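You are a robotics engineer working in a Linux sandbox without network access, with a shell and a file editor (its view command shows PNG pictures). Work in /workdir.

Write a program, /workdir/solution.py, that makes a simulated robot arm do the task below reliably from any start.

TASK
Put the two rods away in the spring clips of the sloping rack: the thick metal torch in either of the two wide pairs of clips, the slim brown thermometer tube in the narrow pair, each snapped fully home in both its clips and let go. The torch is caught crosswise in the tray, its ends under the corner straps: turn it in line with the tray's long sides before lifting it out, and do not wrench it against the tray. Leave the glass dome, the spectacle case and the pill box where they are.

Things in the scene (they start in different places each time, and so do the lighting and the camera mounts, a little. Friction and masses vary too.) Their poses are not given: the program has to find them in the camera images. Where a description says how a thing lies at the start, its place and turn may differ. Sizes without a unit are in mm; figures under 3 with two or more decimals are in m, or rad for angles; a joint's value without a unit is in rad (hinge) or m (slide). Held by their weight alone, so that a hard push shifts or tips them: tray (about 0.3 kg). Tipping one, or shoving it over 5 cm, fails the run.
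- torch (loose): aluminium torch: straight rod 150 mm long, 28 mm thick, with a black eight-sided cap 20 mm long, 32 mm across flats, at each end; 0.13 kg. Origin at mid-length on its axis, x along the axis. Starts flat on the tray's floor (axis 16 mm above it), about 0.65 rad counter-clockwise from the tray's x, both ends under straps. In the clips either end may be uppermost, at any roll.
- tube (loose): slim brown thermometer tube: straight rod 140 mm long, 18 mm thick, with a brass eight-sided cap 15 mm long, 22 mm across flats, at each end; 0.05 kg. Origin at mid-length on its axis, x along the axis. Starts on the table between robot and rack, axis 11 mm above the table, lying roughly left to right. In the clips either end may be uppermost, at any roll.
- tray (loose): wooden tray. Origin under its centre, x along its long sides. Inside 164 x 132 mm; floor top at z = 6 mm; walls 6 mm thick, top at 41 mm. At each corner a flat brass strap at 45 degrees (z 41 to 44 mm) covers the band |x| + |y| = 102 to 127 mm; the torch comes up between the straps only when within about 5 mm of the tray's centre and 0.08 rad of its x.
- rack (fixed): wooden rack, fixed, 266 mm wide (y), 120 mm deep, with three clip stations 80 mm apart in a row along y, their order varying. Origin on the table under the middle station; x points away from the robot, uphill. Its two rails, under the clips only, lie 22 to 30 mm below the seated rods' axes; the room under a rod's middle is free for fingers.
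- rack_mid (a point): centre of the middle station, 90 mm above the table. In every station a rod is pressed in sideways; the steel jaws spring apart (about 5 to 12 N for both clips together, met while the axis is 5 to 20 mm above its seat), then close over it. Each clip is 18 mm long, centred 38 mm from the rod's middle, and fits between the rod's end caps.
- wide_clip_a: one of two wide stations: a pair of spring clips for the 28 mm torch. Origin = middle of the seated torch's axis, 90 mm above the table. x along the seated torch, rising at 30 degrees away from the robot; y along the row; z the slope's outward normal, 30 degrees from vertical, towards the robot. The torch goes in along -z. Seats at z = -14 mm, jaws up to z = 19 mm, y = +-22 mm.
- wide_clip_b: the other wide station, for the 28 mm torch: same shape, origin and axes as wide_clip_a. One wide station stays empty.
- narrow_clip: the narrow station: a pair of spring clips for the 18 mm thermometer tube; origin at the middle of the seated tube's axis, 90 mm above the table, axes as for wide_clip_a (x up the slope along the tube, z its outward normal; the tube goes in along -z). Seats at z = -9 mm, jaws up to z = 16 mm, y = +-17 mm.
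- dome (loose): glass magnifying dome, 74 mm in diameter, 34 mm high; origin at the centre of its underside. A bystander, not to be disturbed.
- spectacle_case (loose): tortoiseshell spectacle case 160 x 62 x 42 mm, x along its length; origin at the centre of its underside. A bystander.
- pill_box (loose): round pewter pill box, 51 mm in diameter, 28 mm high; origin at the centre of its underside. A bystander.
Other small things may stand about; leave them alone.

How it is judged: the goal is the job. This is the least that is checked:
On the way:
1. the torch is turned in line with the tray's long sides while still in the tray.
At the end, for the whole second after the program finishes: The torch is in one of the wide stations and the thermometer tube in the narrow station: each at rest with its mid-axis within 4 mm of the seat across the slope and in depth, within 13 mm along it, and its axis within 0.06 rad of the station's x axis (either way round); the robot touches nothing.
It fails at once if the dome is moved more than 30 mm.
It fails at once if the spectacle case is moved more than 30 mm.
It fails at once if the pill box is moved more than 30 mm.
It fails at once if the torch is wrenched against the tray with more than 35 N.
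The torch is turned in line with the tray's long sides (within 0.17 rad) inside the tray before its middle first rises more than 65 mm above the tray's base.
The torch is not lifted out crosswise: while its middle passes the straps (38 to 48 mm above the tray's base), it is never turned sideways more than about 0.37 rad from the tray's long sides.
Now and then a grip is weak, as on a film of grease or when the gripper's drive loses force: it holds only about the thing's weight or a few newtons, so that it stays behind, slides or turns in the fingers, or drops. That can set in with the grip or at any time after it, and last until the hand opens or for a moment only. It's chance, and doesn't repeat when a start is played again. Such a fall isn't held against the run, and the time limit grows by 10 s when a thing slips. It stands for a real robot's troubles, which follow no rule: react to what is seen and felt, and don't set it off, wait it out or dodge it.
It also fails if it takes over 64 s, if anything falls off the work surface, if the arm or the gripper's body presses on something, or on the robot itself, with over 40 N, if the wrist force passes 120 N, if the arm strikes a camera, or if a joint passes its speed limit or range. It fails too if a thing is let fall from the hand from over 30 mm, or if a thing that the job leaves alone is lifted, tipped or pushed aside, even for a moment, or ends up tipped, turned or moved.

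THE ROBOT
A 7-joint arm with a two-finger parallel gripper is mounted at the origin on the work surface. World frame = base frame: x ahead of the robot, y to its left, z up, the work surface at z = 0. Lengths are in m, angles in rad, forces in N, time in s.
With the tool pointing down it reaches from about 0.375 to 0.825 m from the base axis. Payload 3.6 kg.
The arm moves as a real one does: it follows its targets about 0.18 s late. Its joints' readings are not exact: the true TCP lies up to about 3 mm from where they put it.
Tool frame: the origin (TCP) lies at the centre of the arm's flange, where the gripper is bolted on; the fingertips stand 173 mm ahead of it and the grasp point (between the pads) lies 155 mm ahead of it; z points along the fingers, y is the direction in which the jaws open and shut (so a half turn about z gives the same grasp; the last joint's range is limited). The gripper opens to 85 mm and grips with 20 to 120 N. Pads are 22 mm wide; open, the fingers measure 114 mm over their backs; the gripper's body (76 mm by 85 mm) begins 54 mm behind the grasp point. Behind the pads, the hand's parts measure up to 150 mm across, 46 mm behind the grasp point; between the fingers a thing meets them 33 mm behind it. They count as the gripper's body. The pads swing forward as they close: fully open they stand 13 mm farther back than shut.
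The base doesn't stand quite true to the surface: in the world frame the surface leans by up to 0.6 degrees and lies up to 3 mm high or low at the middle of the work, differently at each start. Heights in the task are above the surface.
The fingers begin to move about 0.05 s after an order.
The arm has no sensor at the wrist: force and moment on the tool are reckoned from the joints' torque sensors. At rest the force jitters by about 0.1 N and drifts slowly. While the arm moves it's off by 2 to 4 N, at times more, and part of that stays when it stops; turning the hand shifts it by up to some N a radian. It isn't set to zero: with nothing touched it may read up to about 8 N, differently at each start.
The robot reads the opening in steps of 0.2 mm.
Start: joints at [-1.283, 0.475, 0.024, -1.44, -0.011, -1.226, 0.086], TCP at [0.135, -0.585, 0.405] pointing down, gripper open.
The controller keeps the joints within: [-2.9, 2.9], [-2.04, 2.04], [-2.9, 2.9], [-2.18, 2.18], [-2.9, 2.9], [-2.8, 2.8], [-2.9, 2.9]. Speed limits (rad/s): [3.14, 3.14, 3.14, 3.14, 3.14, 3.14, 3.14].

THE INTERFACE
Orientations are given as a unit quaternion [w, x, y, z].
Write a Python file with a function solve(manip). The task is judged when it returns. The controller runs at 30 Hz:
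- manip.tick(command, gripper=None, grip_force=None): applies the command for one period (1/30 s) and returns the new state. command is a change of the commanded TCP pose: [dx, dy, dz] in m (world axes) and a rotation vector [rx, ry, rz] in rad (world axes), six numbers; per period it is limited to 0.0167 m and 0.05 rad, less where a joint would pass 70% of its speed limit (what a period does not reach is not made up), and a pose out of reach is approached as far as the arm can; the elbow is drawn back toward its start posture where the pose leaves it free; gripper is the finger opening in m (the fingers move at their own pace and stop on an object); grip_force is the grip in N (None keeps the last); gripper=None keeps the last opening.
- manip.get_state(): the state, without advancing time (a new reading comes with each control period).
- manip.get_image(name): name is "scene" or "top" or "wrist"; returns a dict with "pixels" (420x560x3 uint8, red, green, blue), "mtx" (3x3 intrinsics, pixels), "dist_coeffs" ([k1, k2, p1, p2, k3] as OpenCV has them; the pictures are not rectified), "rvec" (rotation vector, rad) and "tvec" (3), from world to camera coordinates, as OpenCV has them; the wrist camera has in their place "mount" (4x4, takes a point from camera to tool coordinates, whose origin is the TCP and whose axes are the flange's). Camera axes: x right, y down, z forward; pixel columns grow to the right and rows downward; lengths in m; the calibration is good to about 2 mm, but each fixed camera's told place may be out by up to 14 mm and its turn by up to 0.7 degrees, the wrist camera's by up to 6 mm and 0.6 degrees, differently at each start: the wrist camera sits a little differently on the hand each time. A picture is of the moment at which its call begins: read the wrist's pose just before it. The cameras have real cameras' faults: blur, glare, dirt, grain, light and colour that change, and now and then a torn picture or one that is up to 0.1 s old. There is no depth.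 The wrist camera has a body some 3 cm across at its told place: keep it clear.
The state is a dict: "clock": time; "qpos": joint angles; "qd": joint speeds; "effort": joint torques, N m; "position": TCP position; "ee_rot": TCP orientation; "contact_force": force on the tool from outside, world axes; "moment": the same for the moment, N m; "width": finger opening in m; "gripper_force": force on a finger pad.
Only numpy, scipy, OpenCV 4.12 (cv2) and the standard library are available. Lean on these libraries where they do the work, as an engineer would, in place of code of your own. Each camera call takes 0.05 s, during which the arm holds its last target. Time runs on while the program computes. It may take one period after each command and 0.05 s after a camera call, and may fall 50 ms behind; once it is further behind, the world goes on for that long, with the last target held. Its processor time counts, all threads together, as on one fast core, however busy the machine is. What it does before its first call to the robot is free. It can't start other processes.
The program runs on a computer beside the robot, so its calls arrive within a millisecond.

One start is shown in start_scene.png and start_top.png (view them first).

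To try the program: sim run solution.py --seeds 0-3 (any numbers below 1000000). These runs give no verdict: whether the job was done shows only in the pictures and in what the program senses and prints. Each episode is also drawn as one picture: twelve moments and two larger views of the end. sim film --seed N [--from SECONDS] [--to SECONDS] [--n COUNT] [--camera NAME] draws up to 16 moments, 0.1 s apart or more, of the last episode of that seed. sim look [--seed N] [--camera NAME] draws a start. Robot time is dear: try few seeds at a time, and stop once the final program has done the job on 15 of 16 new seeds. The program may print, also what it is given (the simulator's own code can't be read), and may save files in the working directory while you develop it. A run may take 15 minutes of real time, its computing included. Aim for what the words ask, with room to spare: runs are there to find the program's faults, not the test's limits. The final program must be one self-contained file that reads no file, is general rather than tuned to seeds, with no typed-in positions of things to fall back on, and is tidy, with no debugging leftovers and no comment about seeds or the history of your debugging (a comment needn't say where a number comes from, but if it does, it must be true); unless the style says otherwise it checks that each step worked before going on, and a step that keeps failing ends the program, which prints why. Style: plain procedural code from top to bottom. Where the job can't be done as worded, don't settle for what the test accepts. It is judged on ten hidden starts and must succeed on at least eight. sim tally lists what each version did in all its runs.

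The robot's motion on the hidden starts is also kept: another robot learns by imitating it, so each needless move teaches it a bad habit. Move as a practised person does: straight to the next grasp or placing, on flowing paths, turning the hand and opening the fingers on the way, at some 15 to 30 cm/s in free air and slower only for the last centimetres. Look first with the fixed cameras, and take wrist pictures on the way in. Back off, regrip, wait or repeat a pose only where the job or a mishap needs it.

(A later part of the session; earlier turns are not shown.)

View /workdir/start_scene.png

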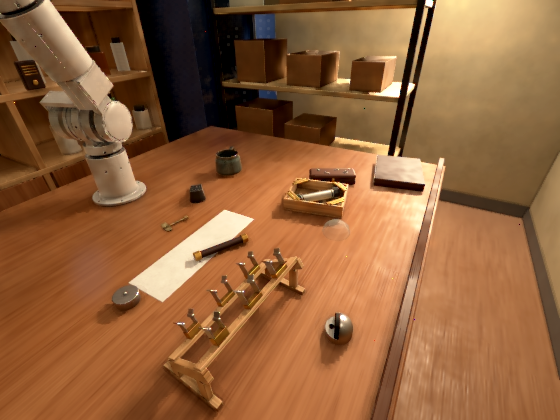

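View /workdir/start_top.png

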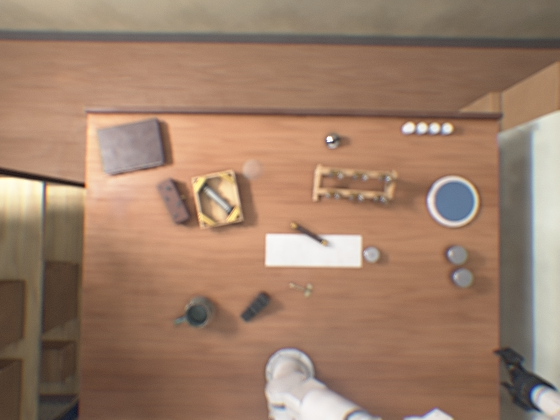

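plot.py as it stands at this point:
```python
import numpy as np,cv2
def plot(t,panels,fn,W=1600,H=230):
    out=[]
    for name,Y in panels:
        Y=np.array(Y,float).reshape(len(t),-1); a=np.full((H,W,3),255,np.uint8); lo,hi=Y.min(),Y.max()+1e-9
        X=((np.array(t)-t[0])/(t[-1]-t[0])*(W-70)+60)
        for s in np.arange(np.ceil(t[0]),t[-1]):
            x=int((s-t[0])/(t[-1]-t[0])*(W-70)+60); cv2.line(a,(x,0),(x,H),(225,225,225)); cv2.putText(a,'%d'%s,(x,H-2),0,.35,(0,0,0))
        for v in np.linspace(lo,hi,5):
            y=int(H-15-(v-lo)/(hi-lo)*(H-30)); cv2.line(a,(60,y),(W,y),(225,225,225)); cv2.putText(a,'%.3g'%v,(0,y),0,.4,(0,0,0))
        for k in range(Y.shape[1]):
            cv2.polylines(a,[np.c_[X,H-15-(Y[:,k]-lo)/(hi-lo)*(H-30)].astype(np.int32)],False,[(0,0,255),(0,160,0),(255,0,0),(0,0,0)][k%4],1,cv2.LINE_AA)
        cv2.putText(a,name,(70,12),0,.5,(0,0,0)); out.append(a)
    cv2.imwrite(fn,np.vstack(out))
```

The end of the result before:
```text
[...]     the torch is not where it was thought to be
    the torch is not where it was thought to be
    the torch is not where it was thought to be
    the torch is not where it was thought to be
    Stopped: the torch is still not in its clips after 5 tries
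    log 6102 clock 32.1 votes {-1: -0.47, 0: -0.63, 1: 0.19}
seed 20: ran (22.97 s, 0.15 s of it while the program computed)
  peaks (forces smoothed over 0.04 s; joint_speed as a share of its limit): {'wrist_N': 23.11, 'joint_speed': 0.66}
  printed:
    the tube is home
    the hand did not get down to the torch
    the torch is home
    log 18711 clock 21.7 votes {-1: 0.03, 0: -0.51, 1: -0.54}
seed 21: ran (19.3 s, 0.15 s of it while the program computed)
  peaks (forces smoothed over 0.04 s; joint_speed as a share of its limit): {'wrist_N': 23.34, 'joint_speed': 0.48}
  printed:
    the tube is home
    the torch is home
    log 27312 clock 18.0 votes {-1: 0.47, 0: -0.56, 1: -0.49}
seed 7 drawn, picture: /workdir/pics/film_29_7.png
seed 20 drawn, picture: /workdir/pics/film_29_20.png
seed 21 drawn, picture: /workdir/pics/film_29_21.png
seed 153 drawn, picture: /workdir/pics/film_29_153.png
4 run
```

```bash
cd /workdir; python3 show.py 6102 | awk '$1>9' | head -70; python3 show.py 6102 9,10,11,12,13,14,15,16,17 >/dev/null; cp a.png a1.png; cp b.png b1.png; python3 show.py 18711 | awk '$1>8 && $1<17'
```

View /workdir/a1.png

View /workdir/b1.png

View /workdir/b.png

```text
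10.09    EV pick_up -> True
10.09    EV lift tube
10.09    EV lift -> True
10.09    EV press_home tube
12.12 fit_rod:tube           im9 sc 0.56  delta [ 1.8  0.1 -0. ] [-0.   0.4  2.6]  at [ 453.  -138.2  161.4]
12.21 refit:rack             im9 sc 0.31  delta [-2.9 -2.4  0.6] [ 1.6 -1.7  4.4]  at [ 514.9 -160.    92.8]
12.24 fit_rod:tube           im10 sc 0.53  delta [ 1.7  0.2 -0. ] [0.  0.5 2. ]  at [ 458.6 -118.7  165.1]
12.32 refit:rack             im10 sc 0.36  delta [-2.7 -2.7 -0.6] [ 3.  -0.2  2.7]  at [ 515.2 -160.4   91.6]
12.59 fit_rod:tube           im11 sc 0.50  delta [ 1.7 -0.2 -0.1] [-0.   0.8  1.6]  at [471.7 -86.7 163.5]
12.68 refit:rack             im11 sc 0.62  delta [-0.  -0.2 -0.9] [ 0.2 -1.1  0.9]  at [ 515.2 -160.6   90.7]
13.94    EV press_home -> True
13.94    EV let_go tube
14.18    EV let_go -> None
14.18    EV stays_home tube
14.61 fit_rod:tube           im12 sc 0.63  delta [-3.3 -0.1  0. ] [ 0.   0.4 -8.3]  at [505.2 -81.   86.7]
14.69 fit_rod:tube           im12 sc 0.40  delta [ 1.1  0.6 -0.8] [-0.  18.4 -6. ]  at [500.2 -80.5 103.7]
14.72 fit_rod:tube           im12 sc 0.35  delta [-5.6  0.4  0. ] [ 0.   0.1 -7.9]  at [498.1 -80.7  94.5]
14.76 fit_rod:tube           im12 sc 0.42  delta [-5.3  0.5  1.6] [ 0.  20.6 -0.2]  at [498.5 -80.5  93.6]
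14.79    EV stays_home -> True
14.79    EV pick_up torch
14.79    EV choose_grasp torch
14.79    EV choose_grasp -> True
16.26 refit:tray             im13 sc 0.33  delta [-0.3 -1.3  0.3] [-1.  -0.8  7.3]  at [395.7 275.1   0.3]
16.34 refit:tray             im14 sc 0.36  delta [-0.1 -1.6  0.5] [-0.8  2.   7.8]  at [395.8 274.8   0.5]
16.43 fit_rod:torch          im14 sc 0.52  delta [-0.4 -0.7  0.1] [-0.   0.3 46.1]  at [395.8 274.   22.5]
16.82 refit:tray             im15 sc 0.44  delta [ 1.4 -0.9  0.3] [ 0.4 -0.5  2.9]  at [397.  273.6   0.8]
16.91 fit_rod:torch          im15 sc 0.65  delta [-0.3  2.4  0.1] [  0.    0.5 -26.8]  at [395.6 274.8  22.9]
18.04    EV pick_up -> True
18.04    EV lift torch
18.77    EV lift -> False
18.77    EV set_down torch
18.77    EV set_down -> None
18.77    EV let_go torch
19.01    EV let_go -> None
19.01    EV find_again torch
20.21    EV seek torch
20.21 fit_rod:torch          im16 sc 0.82  delta [0.5 1.3 8.7] [ -4.1  24.6 -71. ]  at [397.1 273.1  24.7]
20.35 fit_rod:torch          im16 sc 0.82  delta [0.1 0.  0.4] [-0.  -6.   0.1]  at [397.2 273.1  25.1]
20.38    EV seek -> True
20.38    EV find_again -> None
20.38 fit_rod:torch          im17 sc 0.00  delta [0. 0. 0.] [ 0.  0. -0.]  at [ 510.  -160.8   87.7]
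20.47 fit_rod:torch          im17 sc 0.00  delta [-0.  0. -0.] [ 0.  0. -0.]  at [ 501.  -161.1  103.3]
20.50 fit_rod:torch          im17 sc 0.00  delta [0. 0. 0.] [ 0. -0.  0.]  at [ 505.5 -160.9   95.5]
20.53 fit_rod:torch          im17 sc 0.00  delta [ 0. -0. -0.] [ 0. -0. -0.]  at [ 505.5 -160.9   95.5]
20.57    EV pick_up torch
20.57    EV choose_grasp torch
20.57    EV choose_grasp -> True
20.57 refit:tray             im18 sc 0.29  delta [ 7.8 -0.7 -0.7] [ 0.4 -0.1 -5.9]  at [404.6 271.7   0.1]
21.02 refit:tray             im19 sc 0.29  delta [-2.9 -4.6 -0.7] [-0.3  1.1 -3.5]  at [393.4 269.5   0.1]
21.23 refit:tray             im20 sc 0.28  delta [-2.4 -7.  -0.5] [  0.3   0.8 -47.3]  at [393.6 267.1   0.3]
21.55 refit:tray             im21 sc 0.27  delta [ 7.5 -2.4 -0.8] [ -0.3   0.3 -36.2]  at [404.1 270.1   0. ]
21.63 refit:tray             im22 sc 0.29  delta [-2.8 -7.7 -1.7] [  0.2   0.4 -48.9]  at [393.1 266.4  -0.8]
21.72 refit:tray             im23 sc 0.29  delta [-1.9 -5.   0.6] [ -0.1   0.8 -48.2]  at [394.3 269.    1.4]
21.80 refit:tray             im24 sc 0.29  delta [-2.9 -7.1 -1.1] [  0.2   1.  -47.4]  at [393.1 267.1  -0.3]
21.88 refit:tray             im25 sc 0.29  delta [-0.6 -5.5 -0.3] [ -0.1  -0.1 -53.6]  at [395.6 268.3   0.5]
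21.97    EV pick_up -> False
21.97    EV let_go torch
22.13    EV let_go -> None
22.13    EV find_again torch
23.30    EV seek torch
23.30 fit_rod:torch          im26 sc 0.81  delta [-0.3  0.   8.5] [ 0.1 29.6  0.9]  at [396.9 273.2  24.5]
23.38 fit_rod:torch          im26 sc 0.81  delta [0.1 0.  0.4] [-0.  -5.7  0. ]  at [397.  273.1  24.9]
23.42    EV seek -> True
23.42    EV find_again -> None
23.42 fit_rod:torch          im27 sc 0.00  delta [0. 0. 0.] [ 0.  0. -0.]  at [ 510.  -160.8   87.7]
23.50 fit_rod:torch          im27 sc 0.00  delta [-0.  0. -0.] [ 0.  0. -0.]  at [ 501.  -161.1  103.3]
23.53 fit_rod:torch          im27 sc 0.00  delta [0. 0. 0.] [ 0. -0.  0.]  at [ 505.5 -160.9   95.5]
23.57 fit_rod:torch          im27 sc 0.00  delta [ 0. -0. -0.] [ 0. -0. -0.]  at [ 505.5 -160.9   95.5]
23.60    EV pick_up torch
23.60    EV choose_grasp torch
8.30 fit_rod:tube           im8 sc 0.61  delta [-3.4 -0.1 -0.1] [ 0.  -1.4 -4.3]  at [ 578.9 -352.1   89.9]
8.38 fit_rod:tube           im8 sc 0.38  delta [-1.2  0.8 -0.6] [-0.   2.8 -3.6]  at [ 572.1 -352.1  106.1]
8.42 fit_rod:tube           im8 sc 0.42  delta [-5.1  0.4 -0.3] [ 0.  -2.8 -8. ]  at [ 572.5 -352.4   97.7]
8.45 fit_rod:tube           im8 sc 0.42  delta [-9.2  0.3  0.2] [0.  5.1 6.9]  at [ 570.5 -352.8   93.3]
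8.48    EV stays_home -> True
8.48    EV pick_up torch
8.48    EV choose_grasp torch
8.48    EV choose_grasp -> True
10.55 refit:tray             im9 sc 0.42  delta [-8.3 -5.9  0.5] [-1.   1.1 -4.1]  at [589.9 185.    0.5]
10.63 fit_rod:torch          im9 sc 0.42  delta [-1.9 -0.4  0.1] [-0.   0.3 74.1]  at [588.6 183.6  22.6]
11.07 refit:tray             im10 sc 0.56  delta [ 0.6 -0.8  1.2] [-4.3  1.5 -7.1]  at [590.5 184.3   1.6]
11.15 fit_rod:torch          im10 sc 0.84  delta [ 0.5 -1.1  0.1] [  0.    0.6 -43.2]  at [590.4 182.5  23.8]
11.18 refit:tray             im11 sc 0.54  delta [ 0.1 -0.2 -0.1] [-2.2  0.4 -0.7]  at [590.6 184.1   1.5]
11.27 fit_rod:torch          im11 sc 0.85  delta [0.  0.  0.1] [ 0.   0.2 -0.2]  at [590.6 182.3  23.6]
12.63    EV pick_up -> False
12.63    EV let_go torch
12.80    EV let_go -> None
12.80    EV find_again torch
14.00    EV seek torch
14.00 fit_rod:torch          im12 sc 0.90  delta [0.2 1.4 7.1] [ 0.  10.4  3.7]  at [589.8 183.5  23.1]
14.13 fit_rod:torch          im12 sc 0.89  delta [-0.  -0.  -0.1] [ 0.   1.2 -0.1]  at [589.8 183.5  23. ]
14.17    EV seek -> True
14.17    EV find_again -> None
14.17 fit_rod:torch          im13 sc 0.00  delta [0. 0. 0.] [-0.  0. -0.]  at [ 561.5 -192.9   91.5]
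14.25 fit_rod:torch          im13 sc 0.00  delta [0. 0. 0.] [-0.  0. -0.]  at [ 552.6 -194.1  107.1]
14.28 fit_rod:torch          im13 sc 0.00  delta [ 0.  0. -0.] [ 0. -0. -0.]  at [ 557.  -193.5   99.3]
14.32 fit_rod:torch          im13 sc 0.00  delta [ 0.  0. -0.] [-0.  0.  0.]  at [ 557.  -193.5   99.3]
14.35    EV pick_up torch
14.35    EV choose_grasp torch
14.35    EV choose_grasp -> True
14.35 refit:tray             im14 sc 0.66  delta [-0.4  0.3 -0.3] [ 0.6 -0.4  0.3]  at [590.2 184.4   1.2]
14.43 fit_rod:torch          im14 sc 0.87  delta [ 0.3 -0.5  0.1] [ 0.   0.2 -0.1]  at [589.9 183.6  23.3]
15.00 refit:tray             im15 sc 0.54  delta [ 0.4 -0.3  0.4] [-1.2  3.  -1.1]  at [590.6 184.2   1.7]
15.08 fit_rod:torch          im15 sc 0.84  delta [ 0.2 -0.1  0.2] [0.  0.7 0.8]  at [590.6 183.4  23.8]
16.18    EV pick_up -> True
16.18    EV lift torch
```

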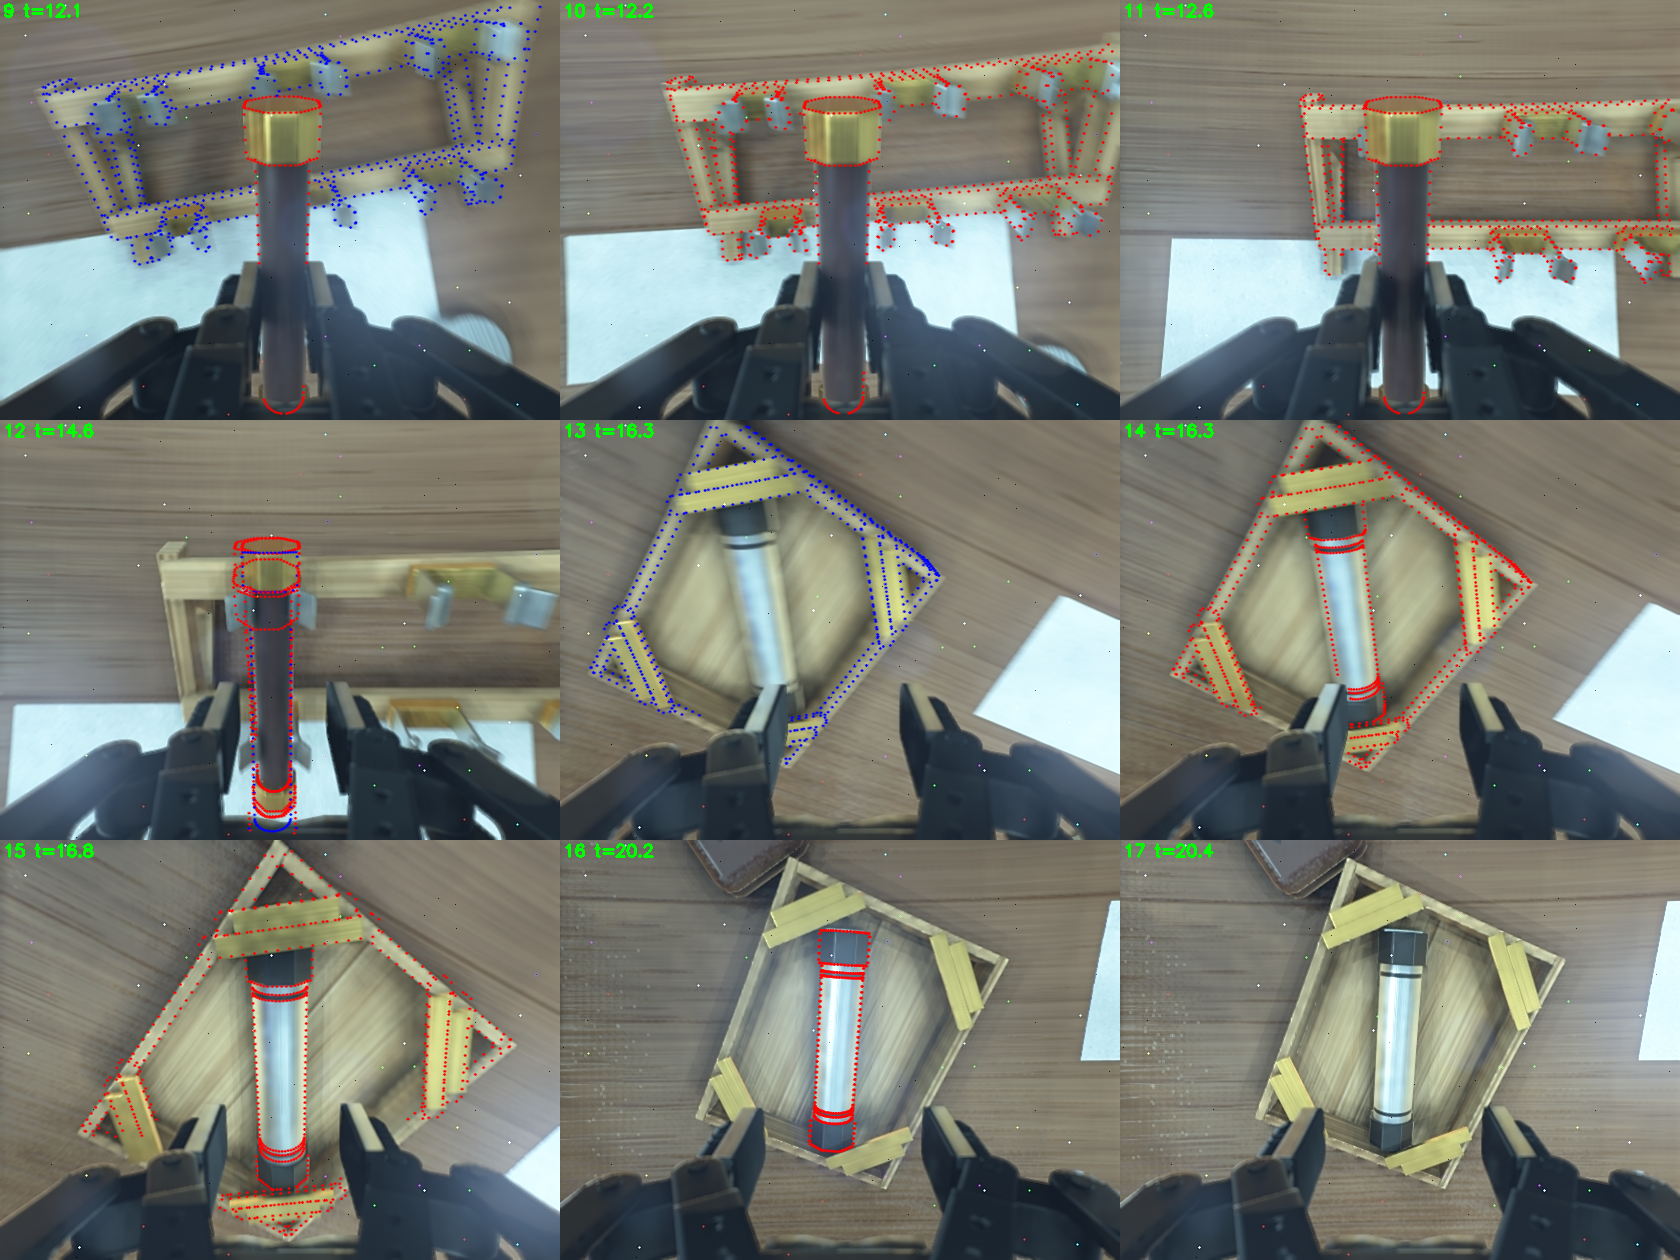

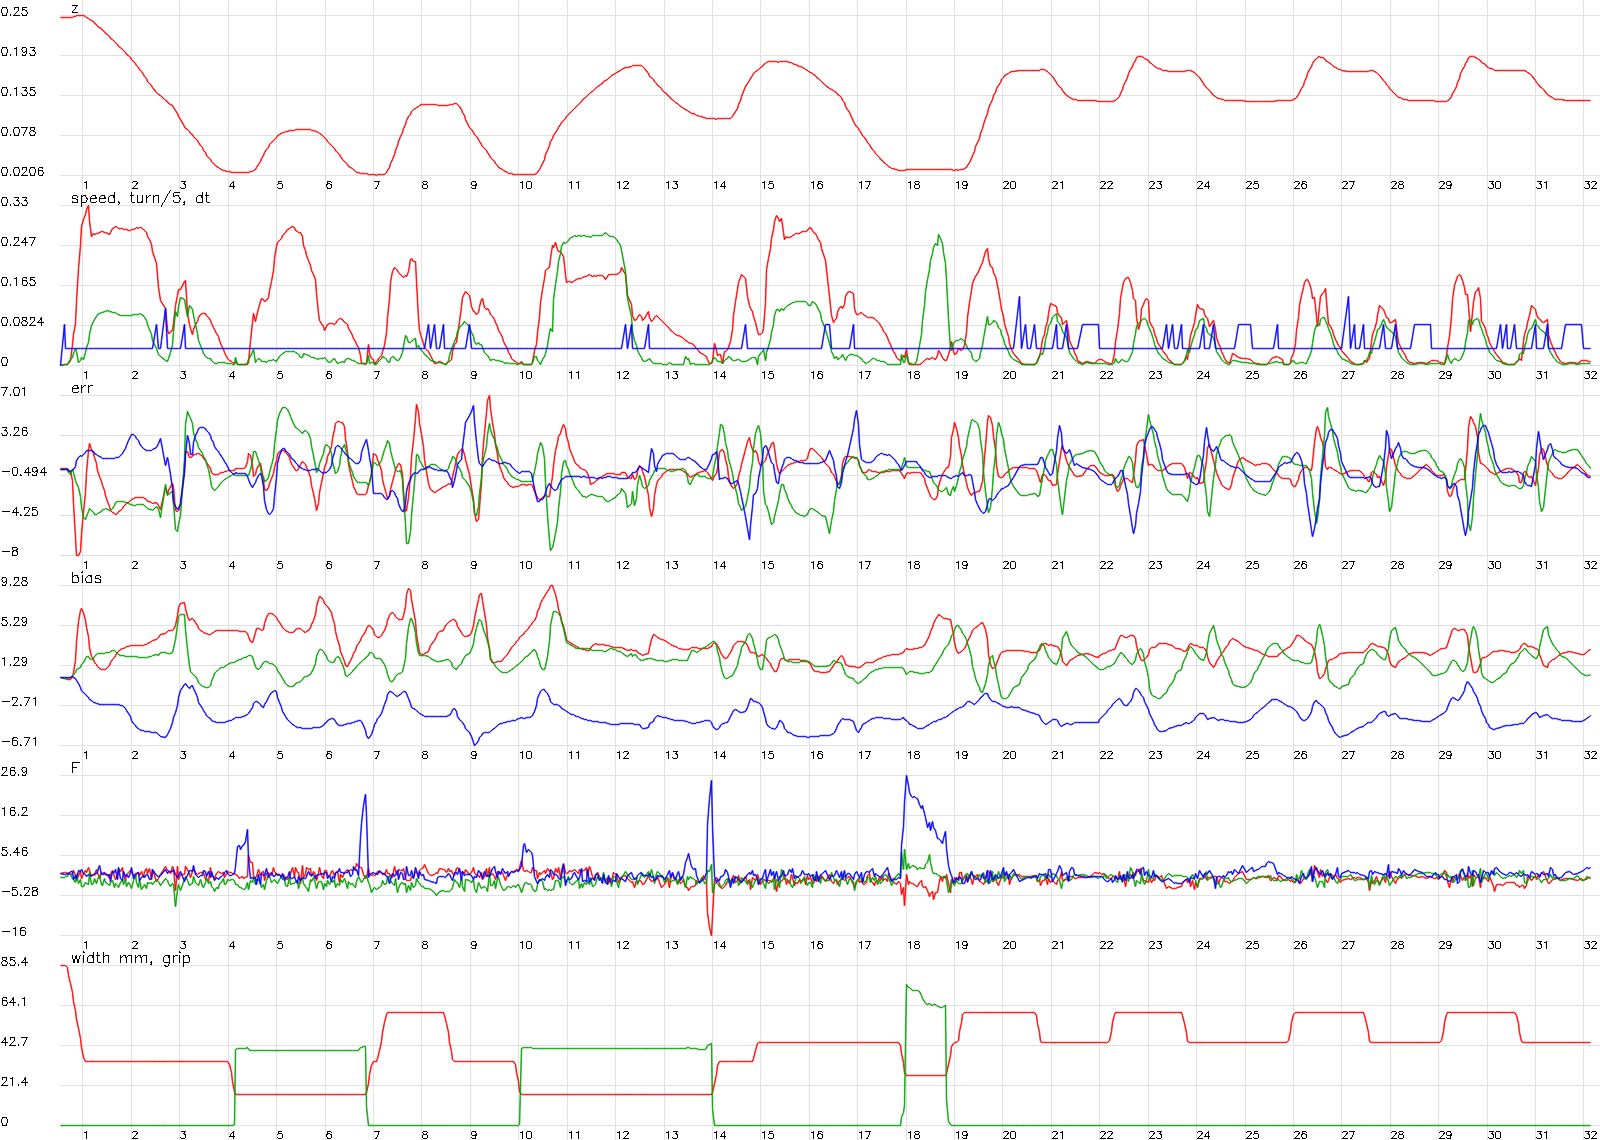

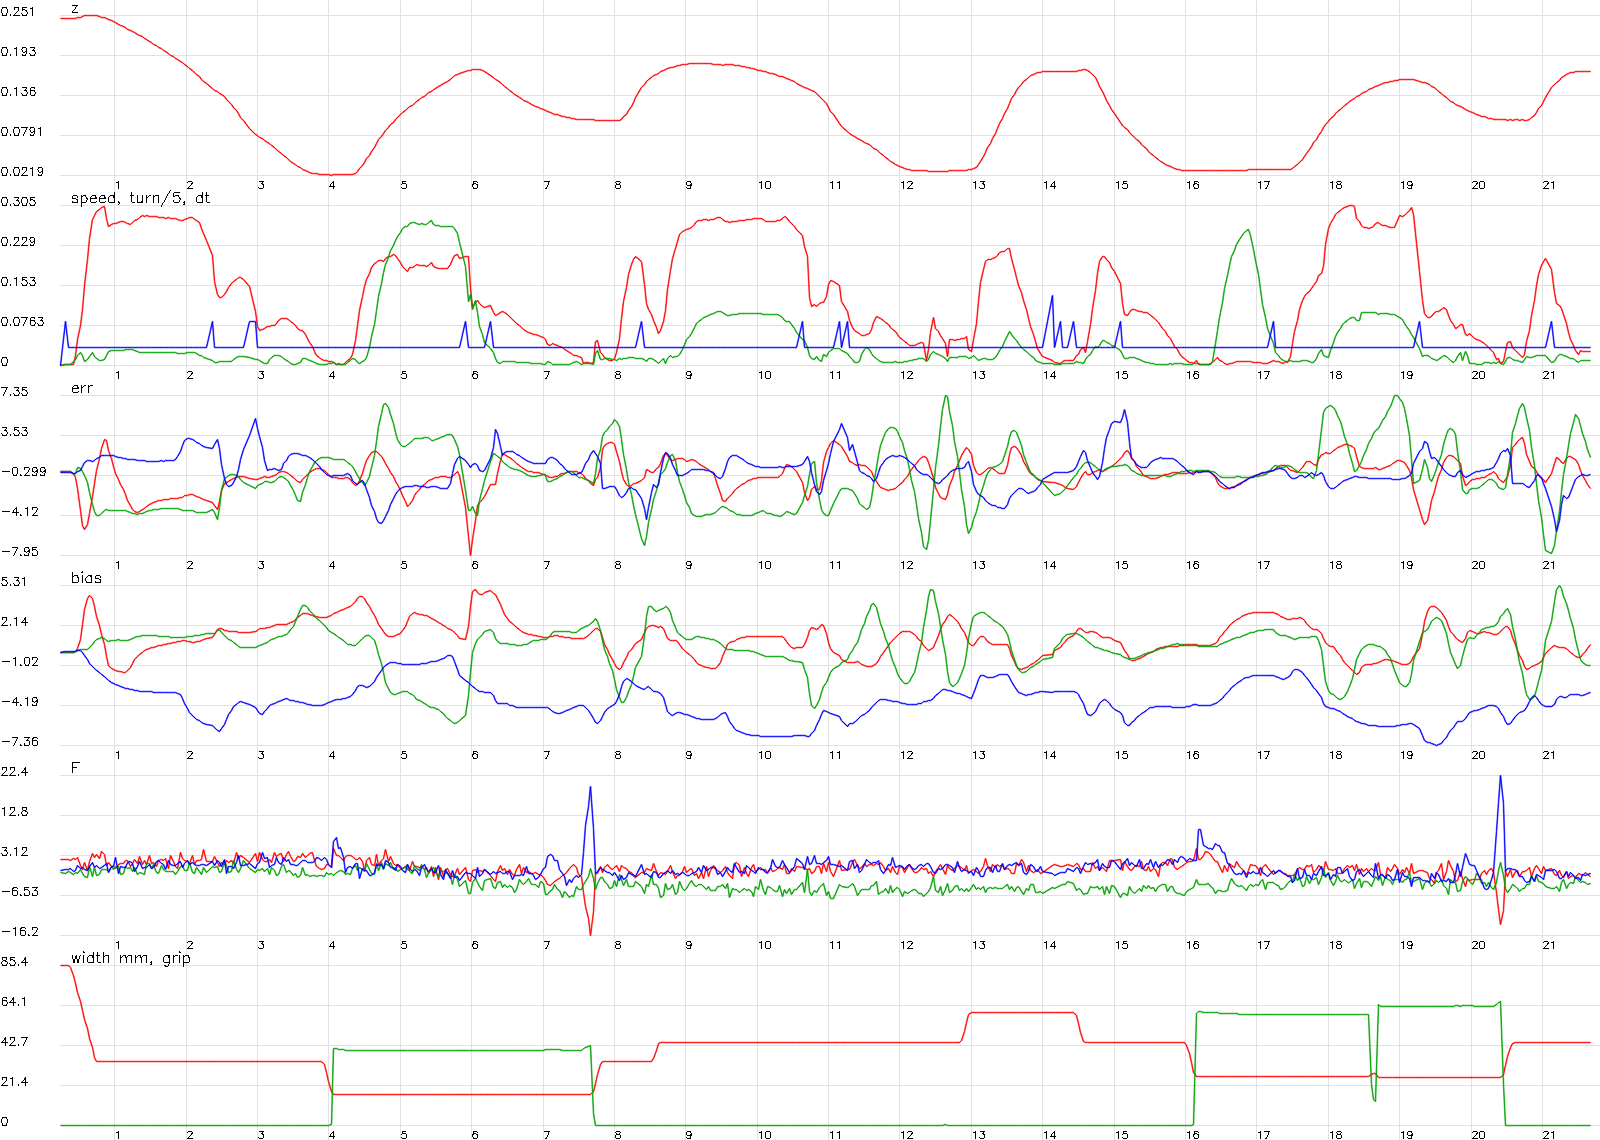

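```bash
cd /workdir; cat > k4.py <<'E'
import pickle,numpy as np,solution as S,sys
from plot import plot
d=pickle.load(open('data/r_%s.pkl'%sys.argv[1],'rb')); L=[l for l in d['log'] if float(sys.argv[2])<l[0]['clock']<float(sys.argv[3])]; st=[l[0] for l in L]; T=np.array([s['clock'] for s in st]); q=np.array([s['qpos'] for s in st]); qd=np.array([s['qd'] for s in st])
H=[]
for s in st: S.arm['forces']=[]; S.read(s); H.append(S.arm['hand'])
H=np.array(H); t=np.array([-H[-1,1,3],H[-1,0,3],0]); t/=np.linalg.norm(t)
ref=np.array([l[1][:3,3] for l in L])@t; cmd=ref+np.array([l[2][:3] for l in L])@t
print(q[len(q)//2].round(2))
plot(T,[('tangential: ref cmd meas',(np.c_[ref,cmd,H[:,:3,3]@t]*1e3).clip(-14,14)),('qd 1,3,5,7',qd[:,::2].clip(-.3,.3)),('qd 2,4,6',qd[:,1::2].clip(-.3,.3)),('effort 1,3',[s['effort'][[0,2]] for s in st])],'b.png',H=260)
E
python3 k4.py 18711 10.6 16
```

View /workdir/b.png

```text
[ 0.33  0.75  0.1  -1.5  -0.12 -1.   -0.22]
```

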